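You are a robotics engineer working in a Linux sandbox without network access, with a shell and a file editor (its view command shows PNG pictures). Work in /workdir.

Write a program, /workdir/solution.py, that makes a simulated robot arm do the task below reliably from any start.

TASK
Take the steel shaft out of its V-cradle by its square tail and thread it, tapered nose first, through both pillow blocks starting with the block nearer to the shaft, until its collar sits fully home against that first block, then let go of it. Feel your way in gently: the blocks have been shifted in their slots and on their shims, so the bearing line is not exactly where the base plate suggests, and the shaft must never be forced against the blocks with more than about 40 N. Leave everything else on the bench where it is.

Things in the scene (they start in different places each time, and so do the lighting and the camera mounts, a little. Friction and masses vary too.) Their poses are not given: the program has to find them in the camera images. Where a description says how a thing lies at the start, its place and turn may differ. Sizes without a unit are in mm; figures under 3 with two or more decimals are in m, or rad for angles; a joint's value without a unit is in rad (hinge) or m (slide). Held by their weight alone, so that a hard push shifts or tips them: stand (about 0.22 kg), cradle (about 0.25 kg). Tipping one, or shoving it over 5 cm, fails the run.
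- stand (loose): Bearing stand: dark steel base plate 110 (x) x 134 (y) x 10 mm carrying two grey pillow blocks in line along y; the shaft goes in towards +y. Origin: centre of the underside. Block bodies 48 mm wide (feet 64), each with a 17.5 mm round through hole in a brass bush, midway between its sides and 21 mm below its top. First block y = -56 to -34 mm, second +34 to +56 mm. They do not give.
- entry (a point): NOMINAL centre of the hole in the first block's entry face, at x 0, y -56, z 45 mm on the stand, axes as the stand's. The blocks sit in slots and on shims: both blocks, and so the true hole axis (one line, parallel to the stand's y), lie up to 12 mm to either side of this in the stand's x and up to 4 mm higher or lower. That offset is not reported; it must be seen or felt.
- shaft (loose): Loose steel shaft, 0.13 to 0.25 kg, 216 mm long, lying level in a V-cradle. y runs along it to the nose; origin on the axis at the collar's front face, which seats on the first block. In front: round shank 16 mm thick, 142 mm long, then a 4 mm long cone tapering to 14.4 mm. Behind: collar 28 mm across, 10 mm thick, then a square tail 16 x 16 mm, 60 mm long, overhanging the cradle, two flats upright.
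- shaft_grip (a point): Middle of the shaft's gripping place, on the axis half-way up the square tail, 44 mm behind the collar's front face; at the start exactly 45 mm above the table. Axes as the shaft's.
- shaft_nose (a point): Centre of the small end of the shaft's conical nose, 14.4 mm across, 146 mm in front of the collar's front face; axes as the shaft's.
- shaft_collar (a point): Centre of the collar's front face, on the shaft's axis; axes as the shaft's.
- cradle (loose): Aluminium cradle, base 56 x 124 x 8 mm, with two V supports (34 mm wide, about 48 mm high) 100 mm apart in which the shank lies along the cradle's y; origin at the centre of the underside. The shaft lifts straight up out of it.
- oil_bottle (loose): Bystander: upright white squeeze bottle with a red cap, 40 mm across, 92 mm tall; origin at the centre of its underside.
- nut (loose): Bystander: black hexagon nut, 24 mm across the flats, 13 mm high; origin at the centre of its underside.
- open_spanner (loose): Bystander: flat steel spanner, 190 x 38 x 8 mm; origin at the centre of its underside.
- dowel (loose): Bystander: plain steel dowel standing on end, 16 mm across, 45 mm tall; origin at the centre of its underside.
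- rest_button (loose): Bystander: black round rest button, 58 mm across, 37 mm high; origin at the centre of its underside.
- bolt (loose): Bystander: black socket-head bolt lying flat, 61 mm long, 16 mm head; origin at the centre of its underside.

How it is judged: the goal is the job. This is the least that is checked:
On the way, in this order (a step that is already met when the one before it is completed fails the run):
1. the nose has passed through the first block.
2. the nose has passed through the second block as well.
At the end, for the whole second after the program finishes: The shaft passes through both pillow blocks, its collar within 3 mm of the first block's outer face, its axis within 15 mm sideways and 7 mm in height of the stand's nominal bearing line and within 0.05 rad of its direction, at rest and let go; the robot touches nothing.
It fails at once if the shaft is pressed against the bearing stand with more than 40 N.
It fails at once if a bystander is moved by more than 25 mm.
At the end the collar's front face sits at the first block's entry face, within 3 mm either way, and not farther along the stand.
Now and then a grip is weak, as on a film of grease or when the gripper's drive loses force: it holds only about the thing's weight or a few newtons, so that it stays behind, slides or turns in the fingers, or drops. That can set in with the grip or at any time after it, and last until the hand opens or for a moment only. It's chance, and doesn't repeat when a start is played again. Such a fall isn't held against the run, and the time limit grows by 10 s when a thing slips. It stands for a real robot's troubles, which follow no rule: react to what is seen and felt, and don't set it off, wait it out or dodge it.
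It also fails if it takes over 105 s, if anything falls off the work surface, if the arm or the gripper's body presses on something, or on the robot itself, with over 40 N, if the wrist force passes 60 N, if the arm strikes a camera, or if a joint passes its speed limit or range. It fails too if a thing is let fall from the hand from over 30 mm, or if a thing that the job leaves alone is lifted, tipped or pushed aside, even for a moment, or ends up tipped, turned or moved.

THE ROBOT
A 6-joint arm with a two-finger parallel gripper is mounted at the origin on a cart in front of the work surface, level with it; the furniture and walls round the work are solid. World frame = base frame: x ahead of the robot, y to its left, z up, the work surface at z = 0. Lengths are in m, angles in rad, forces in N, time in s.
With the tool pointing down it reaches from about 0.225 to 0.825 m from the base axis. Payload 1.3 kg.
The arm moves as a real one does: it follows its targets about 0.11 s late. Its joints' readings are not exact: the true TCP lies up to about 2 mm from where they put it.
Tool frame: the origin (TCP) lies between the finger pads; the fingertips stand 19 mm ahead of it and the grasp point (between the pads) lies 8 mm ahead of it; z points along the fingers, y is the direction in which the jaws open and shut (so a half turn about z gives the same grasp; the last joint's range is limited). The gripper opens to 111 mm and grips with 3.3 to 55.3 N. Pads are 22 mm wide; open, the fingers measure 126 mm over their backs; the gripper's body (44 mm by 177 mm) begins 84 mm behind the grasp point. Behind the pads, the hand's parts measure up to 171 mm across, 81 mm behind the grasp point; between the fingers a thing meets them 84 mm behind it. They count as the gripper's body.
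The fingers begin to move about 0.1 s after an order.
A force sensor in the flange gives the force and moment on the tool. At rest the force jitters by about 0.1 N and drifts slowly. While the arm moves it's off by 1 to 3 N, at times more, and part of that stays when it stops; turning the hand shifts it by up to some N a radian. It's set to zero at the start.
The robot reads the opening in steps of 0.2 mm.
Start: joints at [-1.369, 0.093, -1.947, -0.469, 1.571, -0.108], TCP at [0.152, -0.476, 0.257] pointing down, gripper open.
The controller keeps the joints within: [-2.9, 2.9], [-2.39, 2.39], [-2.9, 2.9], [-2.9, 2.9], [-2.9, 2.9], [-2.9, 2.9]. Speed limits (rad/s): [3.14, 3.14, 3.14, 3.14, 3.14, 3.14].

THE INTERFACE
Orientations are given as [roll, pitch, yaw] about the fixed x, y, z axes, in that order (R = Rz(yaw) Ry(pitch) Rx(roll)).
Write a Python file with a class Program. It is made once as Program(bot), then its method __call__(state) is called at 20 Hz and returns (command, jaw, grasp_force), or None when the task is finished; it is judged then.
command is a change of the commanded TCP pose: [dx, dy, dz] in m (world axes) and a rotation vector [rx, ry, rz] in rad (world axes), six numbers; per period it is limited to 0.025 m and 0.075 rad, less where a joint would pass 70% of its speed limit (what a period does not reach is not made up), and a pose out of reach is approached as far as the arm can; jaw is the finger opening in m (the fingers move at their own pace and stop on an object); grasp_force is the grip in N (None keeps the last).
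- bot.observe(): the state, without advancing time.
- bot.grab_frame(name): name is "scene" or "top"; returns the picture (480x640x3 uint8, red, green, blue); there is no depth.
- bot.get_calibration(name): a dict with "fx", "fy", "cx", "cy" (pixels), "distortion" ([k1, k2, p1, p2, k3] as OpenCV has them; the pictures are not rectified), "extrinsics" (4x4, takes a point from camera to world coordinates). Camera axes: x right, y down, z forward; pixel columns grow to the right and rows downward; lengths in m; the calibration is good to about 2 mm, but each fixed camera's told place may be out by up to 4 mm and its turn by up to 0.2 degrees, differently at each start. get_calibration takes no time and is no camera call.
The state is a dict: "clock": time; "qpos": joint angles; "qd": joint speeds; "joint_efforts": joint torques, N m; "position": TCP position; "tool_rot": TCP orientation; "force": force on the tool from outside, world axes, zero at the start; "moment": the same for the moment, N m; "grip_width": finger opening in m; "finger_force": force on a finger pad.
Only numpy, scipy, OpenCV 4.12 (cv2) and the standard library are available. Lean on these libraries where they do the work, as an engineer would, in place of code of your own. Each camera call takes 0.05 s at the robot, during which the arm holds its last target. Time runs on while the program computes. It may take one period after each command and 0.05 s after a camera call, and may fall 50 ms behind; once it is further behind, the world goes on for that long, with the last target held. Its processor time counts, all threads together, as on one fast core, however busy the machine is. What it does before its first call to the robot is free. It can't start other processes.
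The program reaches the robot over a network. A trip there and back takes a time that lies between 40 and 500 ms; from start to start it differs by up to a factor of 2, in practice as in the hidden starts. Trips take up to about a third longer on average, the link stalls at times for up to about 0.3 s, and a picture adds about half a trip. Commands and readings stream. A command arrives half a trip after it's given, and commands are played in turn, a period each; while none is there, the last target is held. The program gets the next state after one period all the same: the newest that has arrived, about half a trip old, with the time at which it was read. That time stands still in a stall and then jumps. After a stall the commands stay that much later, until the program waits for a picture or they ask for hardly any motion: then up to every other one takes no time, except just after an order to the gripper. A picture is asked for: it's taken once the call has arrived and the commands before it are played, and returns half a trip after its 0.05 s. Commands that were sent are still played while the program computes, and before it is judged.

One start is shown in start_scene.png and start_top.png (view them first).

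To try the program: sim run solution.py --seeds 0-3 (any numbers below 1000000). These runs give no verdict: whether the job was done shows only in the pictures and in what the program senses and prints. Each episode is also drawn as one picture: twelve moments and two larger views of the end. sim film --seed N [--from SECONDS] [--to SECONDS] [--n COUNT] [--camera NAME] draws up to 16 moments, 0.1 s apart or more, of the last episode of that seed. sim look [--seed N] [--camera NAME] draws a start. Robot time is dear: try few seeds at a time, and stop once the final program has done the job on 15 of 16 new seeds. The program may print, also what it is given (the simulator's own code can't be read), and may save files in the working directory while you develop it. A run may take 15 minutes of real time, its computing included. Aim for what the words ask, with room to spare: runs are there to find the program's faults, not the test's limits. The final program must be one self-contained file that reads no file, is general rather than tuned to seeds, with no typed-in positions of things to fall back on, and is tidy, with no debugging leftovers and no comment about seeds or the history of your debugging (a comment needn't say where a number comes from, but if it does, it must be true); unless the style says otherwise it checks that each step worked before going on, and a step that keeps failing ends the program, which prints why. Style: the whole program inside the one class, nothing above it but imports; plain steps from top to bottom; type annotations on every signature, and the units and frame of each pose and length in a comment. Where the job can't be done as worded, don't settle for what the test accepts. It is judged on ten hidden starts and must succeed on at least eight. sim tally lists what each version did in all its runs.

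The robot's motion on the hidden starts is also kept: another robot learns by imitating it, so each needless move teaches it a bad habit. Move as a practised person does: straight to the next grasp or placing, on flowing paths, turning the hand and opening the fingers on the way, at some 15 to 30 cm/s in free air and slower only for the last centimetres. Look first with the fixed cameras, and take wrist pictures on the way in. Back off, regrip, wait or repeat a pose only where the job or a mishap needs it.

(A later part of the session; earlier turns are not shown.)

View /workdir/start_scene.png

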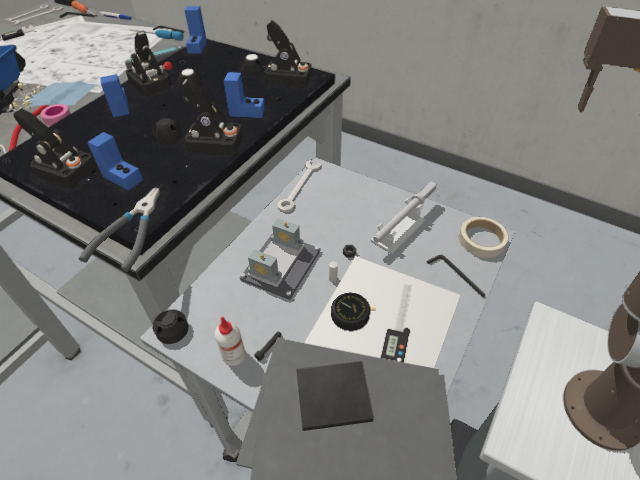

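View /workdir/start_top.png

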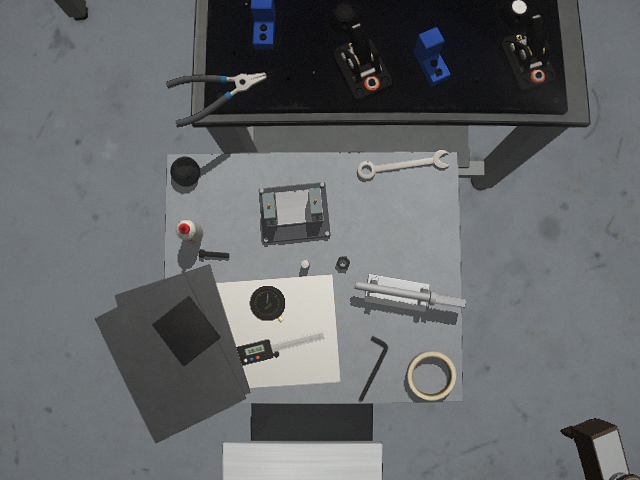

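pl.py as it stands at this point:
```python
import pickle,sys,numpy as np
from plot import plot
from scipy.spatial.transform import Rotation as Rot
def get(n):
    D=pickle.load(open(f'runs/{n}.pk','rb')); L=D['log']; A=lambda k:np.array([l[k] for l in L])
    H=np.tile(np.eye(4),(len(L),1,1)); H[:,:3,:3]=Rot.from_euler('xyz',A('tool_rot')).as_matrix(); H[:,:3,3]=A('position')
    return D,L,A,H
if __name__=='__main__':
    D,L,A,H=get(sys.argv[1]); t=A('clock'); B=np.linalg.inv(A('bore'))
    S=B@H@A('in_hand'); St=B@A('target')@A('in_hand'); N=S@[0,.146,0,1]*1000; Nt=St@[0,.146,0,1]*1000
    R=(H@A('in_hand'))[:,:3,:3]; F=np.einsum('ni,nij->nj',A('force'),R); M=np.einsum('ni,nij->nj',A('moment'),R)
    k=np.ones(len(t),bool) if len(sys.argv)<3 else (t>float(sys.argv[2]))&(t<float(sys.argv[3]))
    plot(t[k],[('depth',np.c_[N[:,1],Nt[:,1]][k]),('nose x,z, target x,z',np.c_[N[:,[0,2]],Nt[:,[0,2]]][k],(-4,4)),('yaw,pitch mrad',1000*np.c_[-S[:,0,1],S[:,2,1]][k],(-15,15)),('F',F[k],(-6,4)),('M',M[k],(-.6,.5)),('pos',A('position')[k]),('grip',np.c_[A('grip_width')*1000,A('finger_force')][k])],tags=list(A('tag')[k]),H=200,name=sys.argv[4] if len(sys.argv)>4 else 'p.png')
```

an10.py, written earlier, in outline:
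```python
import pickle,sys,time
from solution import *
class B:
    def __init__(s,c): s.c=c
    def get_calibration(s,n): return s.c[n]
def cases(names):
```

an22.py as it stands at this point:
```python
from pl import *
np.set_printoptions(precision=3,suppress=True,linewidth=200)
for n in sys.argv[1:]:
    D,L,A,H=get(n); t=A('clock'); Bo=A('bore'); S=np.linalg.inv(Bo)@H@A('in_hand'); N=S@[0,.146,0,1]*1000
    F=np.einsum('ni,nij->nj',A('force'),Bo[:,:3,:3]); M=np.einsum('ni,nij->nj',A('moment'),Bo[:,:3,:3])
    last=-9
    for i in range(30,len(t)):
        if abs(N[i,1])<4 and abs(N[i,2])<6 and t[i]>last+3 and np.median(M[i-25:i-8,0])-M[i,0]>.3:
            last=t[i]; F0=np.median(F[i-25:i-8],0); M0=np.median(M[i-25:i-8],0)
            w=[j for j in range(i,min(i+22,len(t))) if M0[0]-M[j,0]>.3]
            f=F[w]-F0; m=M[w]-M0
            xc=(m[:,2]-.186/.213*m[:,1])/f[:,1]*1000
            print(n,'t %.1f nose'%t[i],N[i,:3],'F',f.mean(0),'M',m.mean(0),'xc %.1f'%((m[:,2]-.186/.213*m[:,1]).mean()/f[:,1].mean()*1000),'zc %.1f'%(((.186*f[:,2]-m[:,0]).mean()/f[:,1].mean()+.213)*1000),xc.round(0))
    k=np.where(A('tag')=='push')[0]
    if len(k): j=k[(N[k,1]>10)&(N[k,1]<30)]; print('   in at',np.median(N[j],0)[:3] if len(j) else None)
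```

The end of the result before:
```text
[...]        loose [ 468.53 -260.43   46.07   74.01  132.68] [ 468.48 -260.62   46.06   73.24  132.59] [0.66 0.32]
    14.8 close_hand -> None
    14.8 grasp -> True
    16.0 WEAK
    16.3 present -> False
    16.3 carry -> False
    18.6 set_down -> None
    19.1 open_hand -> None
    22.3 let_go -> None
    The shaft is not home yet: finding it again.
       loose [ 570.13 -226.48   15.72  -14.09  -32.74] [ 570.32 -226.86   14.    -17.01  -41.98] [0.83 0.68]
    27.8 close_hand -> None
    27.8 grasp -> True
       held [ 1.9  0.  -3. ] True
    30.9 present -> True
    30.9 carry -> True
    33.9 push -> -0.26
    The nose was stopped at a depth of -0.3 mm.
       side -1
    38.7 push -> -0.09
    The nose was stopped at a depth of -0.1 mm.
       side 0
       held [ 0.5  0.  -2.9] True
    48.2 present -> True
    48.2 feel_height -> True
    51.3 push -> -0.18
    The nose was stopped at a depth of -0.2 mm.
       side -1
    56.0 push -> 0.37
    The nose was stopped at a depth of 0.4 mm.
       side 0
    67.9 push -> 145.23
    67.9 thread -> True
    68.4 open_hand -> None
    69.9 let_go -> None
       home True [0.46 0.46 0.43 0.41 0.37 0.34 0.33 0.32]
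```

```bash
cd /workdir && export OMP_NUM_THREADS=1 OPENBLAS_NUM_THREADS=1 && ls runs | tr '\n' ' '; python3 pl.py f23 3.5 8 p.png; python3 pl.py f23 14 20 p2.png; python3 - <<'E'
import cv2,numpy as np,pickle
cv2.imwrite('p.png',np.vstack([cv2.imread('p.png')[600:],cv2.imread('p2.png')[600:]]))
def cr(c): return np.hstack([cv2.resize(c['frames']['top'][140:340,200:520],None,fx=2.5,fy=2.5,interpolation=cv2.INTER_CUBIC),cv2.resize(c['frames']['scene'][130:330,200:520],None,fx=2.5,fy=2.5,interpolation=cv2.INTER_CUBIC)])[...,::-1]
a=[c for c in pickle.load(open('runs/f20.pk','rb'))['pics'] if len(c['frames'])==2]; b=[c for c in pickle.load(open('runs/f23.pk','rb'))['pics'] if len(c['frames'])==2]
cv2.imwrite('m.png',np.vstack([cr(a[2]),cr(a[3]),cr(b[1])]))
E
```

View /workdir/m.png

View /workdir/p.png

```text
c0.pk c1.pk c10.pk c11.pk c12.pk c13.pk c14.pk c15.pk c2.pk c3.pk c4.pk c5.pk c6.pk c7.pk c8.pk c9.pk d11.pk d13.pk d16.pk d17.pk f18.pk f19.pk f20.pk f21.pk f22.pk f23.pk
```

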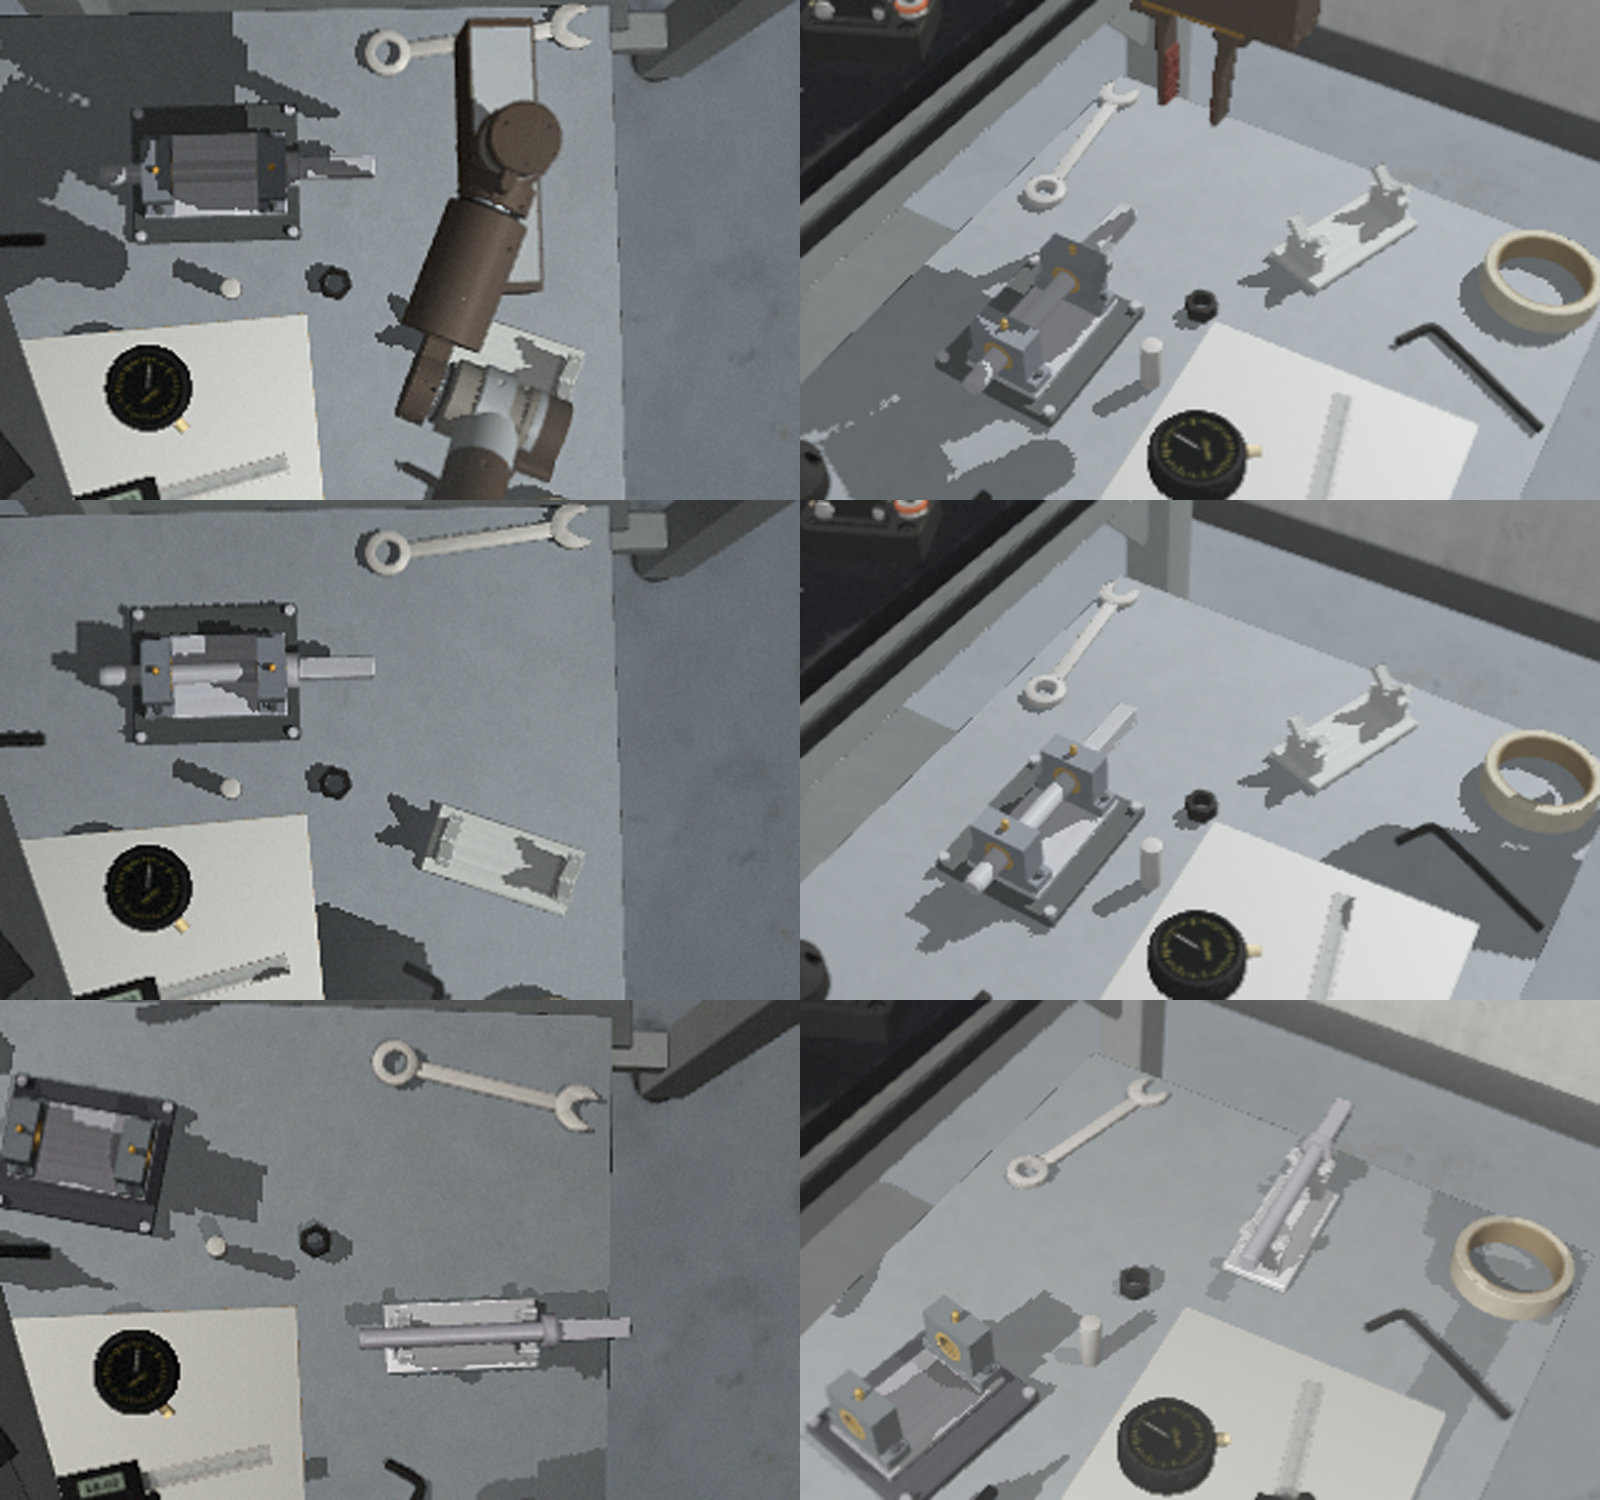

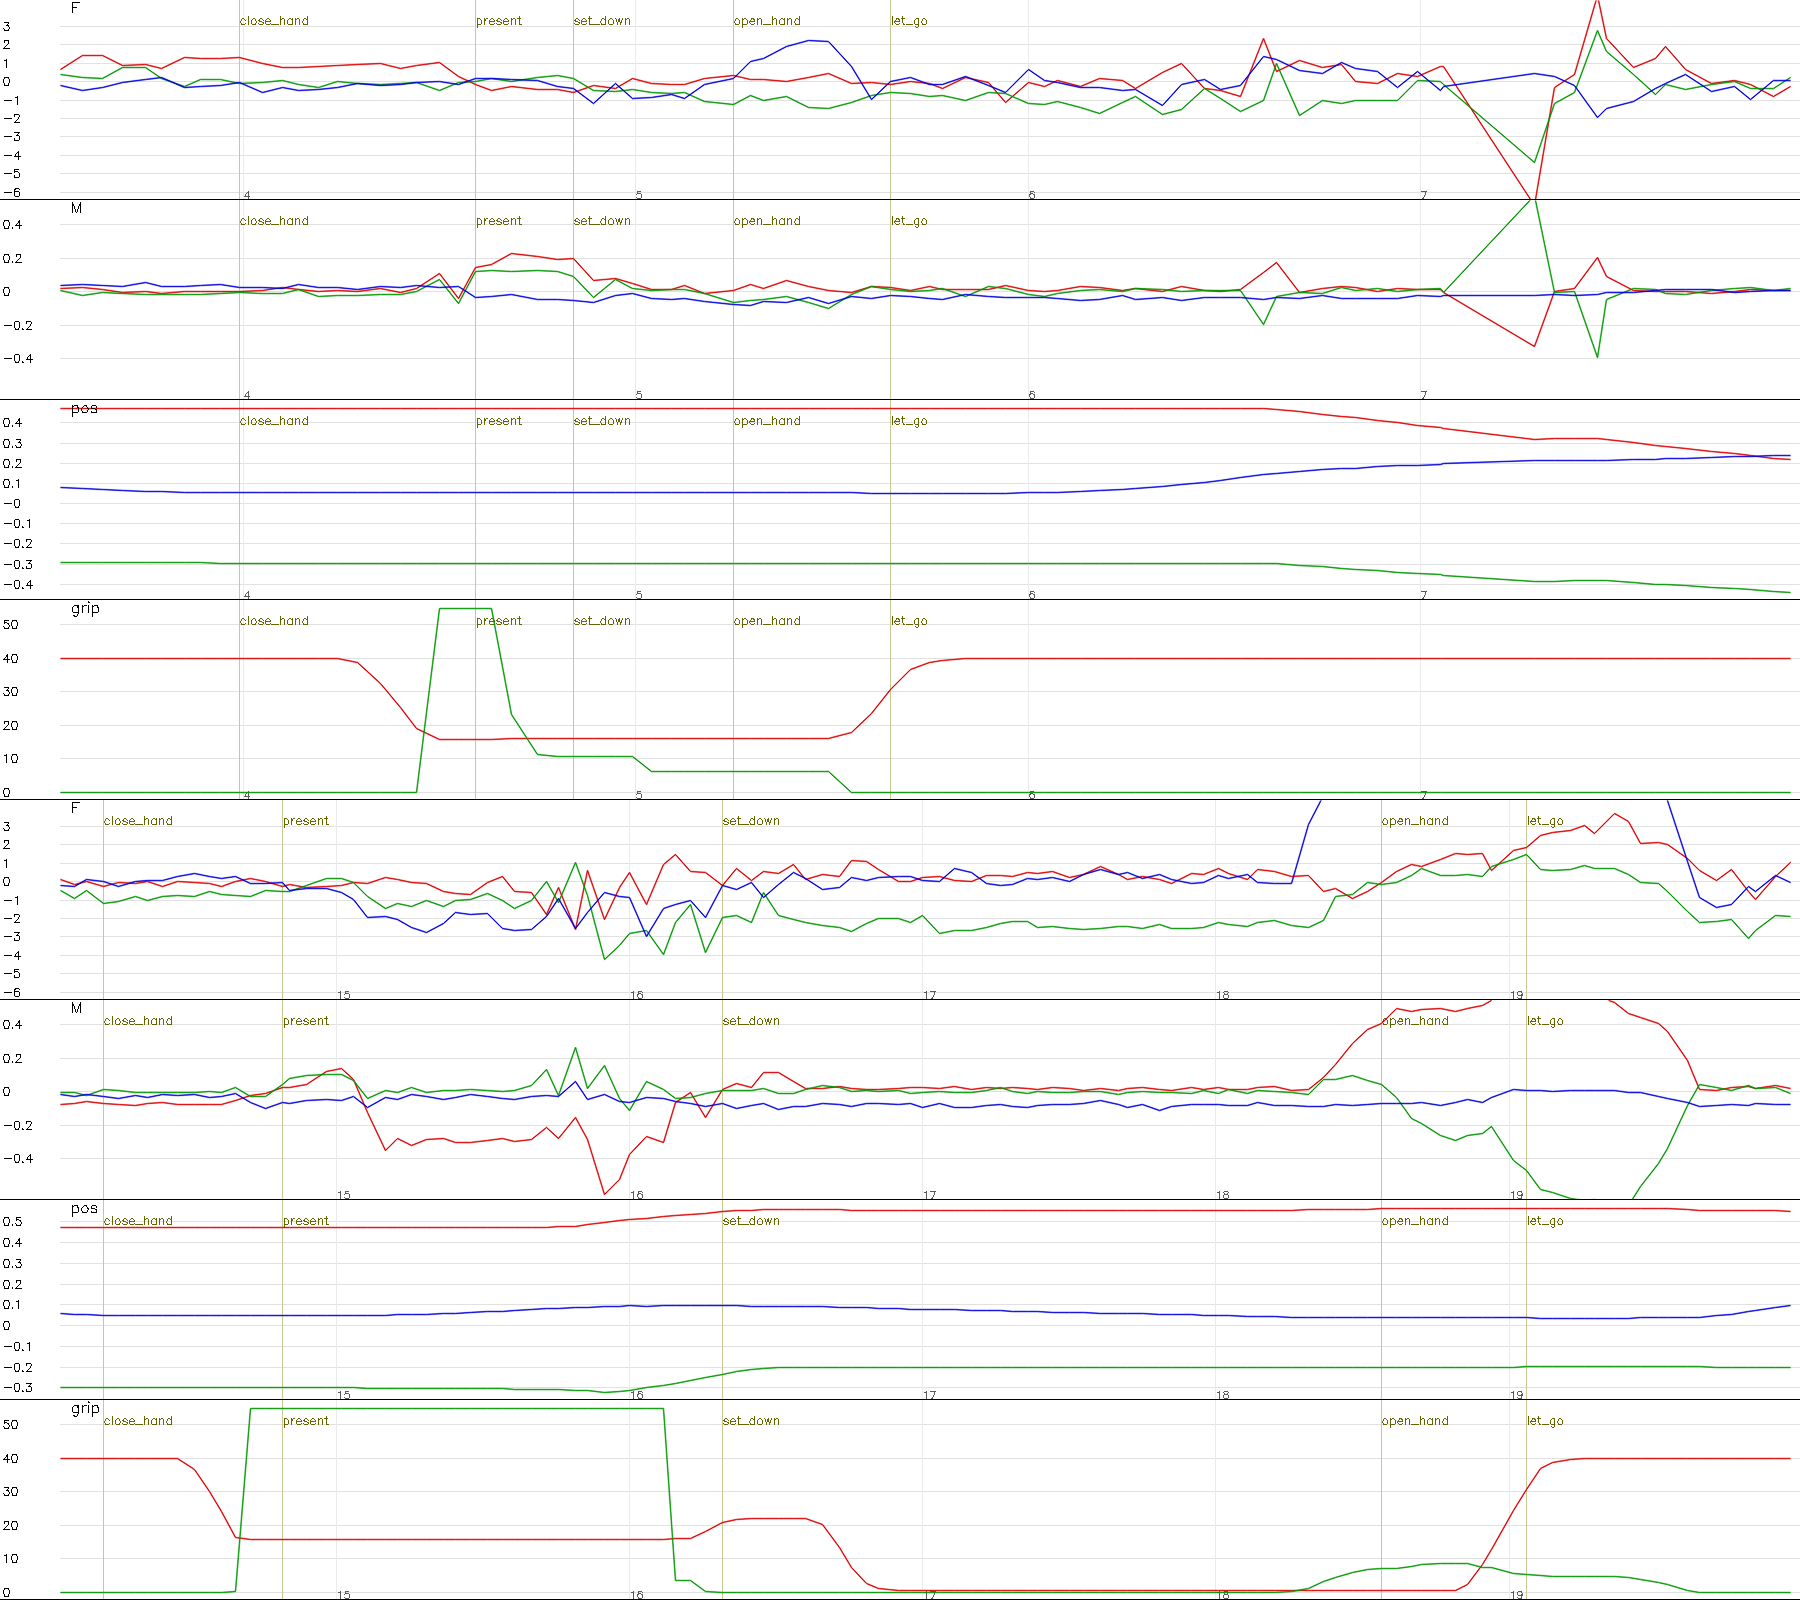

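```bash
cd /workdir && export OMP_NUM_THREADS=1 OPENBLAS_NUM_THREADS=1 && cat > an28.py <<'E'
from an10 import *
for n in ['f18','f20','f23','f19','f22','f21']:
    D=pickle.load(open(f'runs/{n}.pk','rb')); P=[c for c in D['pics'] if len(c['frames'])==2]
    p=Program(B(D['cal'])); p.frames=P[0]['frames']; p.find_stand(); F=[]
    f=p.fit; p.fit=lambda *a:(F.append(f(*a)),F[-1])[1]
    p.find_cradled_shaft(); x0=p.x[17:].copy()
    for c in P[1:2]+(P[2:3] if n=='f23' else []):
        p.frames=c['frames']
        try: p.find_cradled_shaft()
        except RuntimeError: pass
        print(n,'start',F[0],x0*1000,'again',F[-1],p.x[17:]*1000)
E
python3 an28.py; python3 an22.py f23; python3 pl.py f23 38 68 p.png; python3 - <<'E'
from pl import *
import cv2
D,L,A,H=get('f23'); ih=A('in_hand'); t=A('clock')
for i in range(1,len(t)):
    if abs(ih[i]-ih[i-1]).max()>1e-7: print(t[i],(np.linalg.solve(ih[i-1],ih[i])@[0,.146,0,1]*1000).round(2))
c=[c for c in get('f20')[0]['pics'] if len(c['frames'])==1][0]
cv2.imwrite('m.png',cv2.resize(c['frames']['top'][150:290,260:470,::-1],None,fx=5,fy=5,interpolation=cv2.INTER_CUBIC))
E
```

View /workdir/p.png

View /workdir/m.png

```text
f18 start [0.75 0.53] [ 417.94 -279.28   44.99 -570.09   -0.04] again [0.74 0.5 ] [ 418.71 -280.82   45.   -553.06    0.03]
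f20 start [0.52 0.52] [ 421.6  -281.71   45.   -364.8     0.06] again [0.51 0.51] [ 422.33 -282.55   45.   -352.81    0.06]
f23 start [0.72 0.58] [ 468.65 -258.06   44.99   68.98   -0.14] again [0.71 0.59] [ 468.3  -257.81   45.     65.71   -0.13]
f23 start [0.72 0.58] [ 468.65 -258.06   44.99   68.98   -0.14] again [0.63 0.21] [ 565.55 -222.62   44.98    1.25   -0.16]
f19 start [0.72 0.7 ] [ 506.43 -261.8    45.    145.94   -0.02] again [0.52 0.06] [ 573.97 -188.22   44.98 -343.14   -0.14]
f22 start [0.78 0.79] [ 465.63 -266.13   45.    234.21   -0.03] again [0.69 0.15] [ 650.26 -239.35   44.99   78.9    -0.01]
f21 start [0.61 0.64] [ 427.02 -305.09   45.     -1.5     0.01] again [0.26 0.25] [ 619.75  -61.55   45.   -193.52    0.15]
f23 t 33.8 nose [ 0.96 -0.31 -0.73] F [-0.018 -4.205  0.291] M [-0.836  0.019  0.005] xc 2.7 zc 1.4 [10. -2. 12.  6.  4.  1.  3.  4. 11.  2. -0.  1.  2. -1.  1.  3.  4.  1.  4.  2. -3. -1.]
f23 t 38.6 nose [-1.242 -0.178 -0.371] F [-0.071 -4.172  0.605] M [-0.712 -0.002 -0.003] xc 0.4 zc 15.3 [ 8.  0. -1. -2.  2. -1.  1.]
f23 t 51.2 nose [ 0.633 -0.245 -0.639] F [ 0.066 -4.89   0.696] M [-0.821 -0.014 -0.033] xc 4.3 zc 18.7 [ 4.  6.  6.  1.  1.  6.  4.  7. -1.  6. -3. 17. -3.  3.  8.  4.  5.  5.  2.  5.  7.  8.]
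f23 t 55.9 nose [-0.635  0.086 -0.456] F [ 0.01  -2.627  0.034] M [-0.358  0.013 -0.004] xc 5.6 zc 74.1 [2. 8.]
   in at [-0.568 17.618  1.467]
4.5917 [-185.63    0.      8.55 1000.  ]
14.8167 [0.0000e+00 1.4514e+02 2.8000e-01 1.0000e+03]
27.775 [ 0.0000e+00  1.4728e+02 -2.6000e-01  1.0000e+03]
30.625 [   1.41  146.     -0.   1000.  ]
45.075 [0.00e+00 1.46e+02 1.50e-01 1.00e+03]
47.9 [ 1.00e-02  1.46e+02 -0.00e+00  1.00e+03]
```

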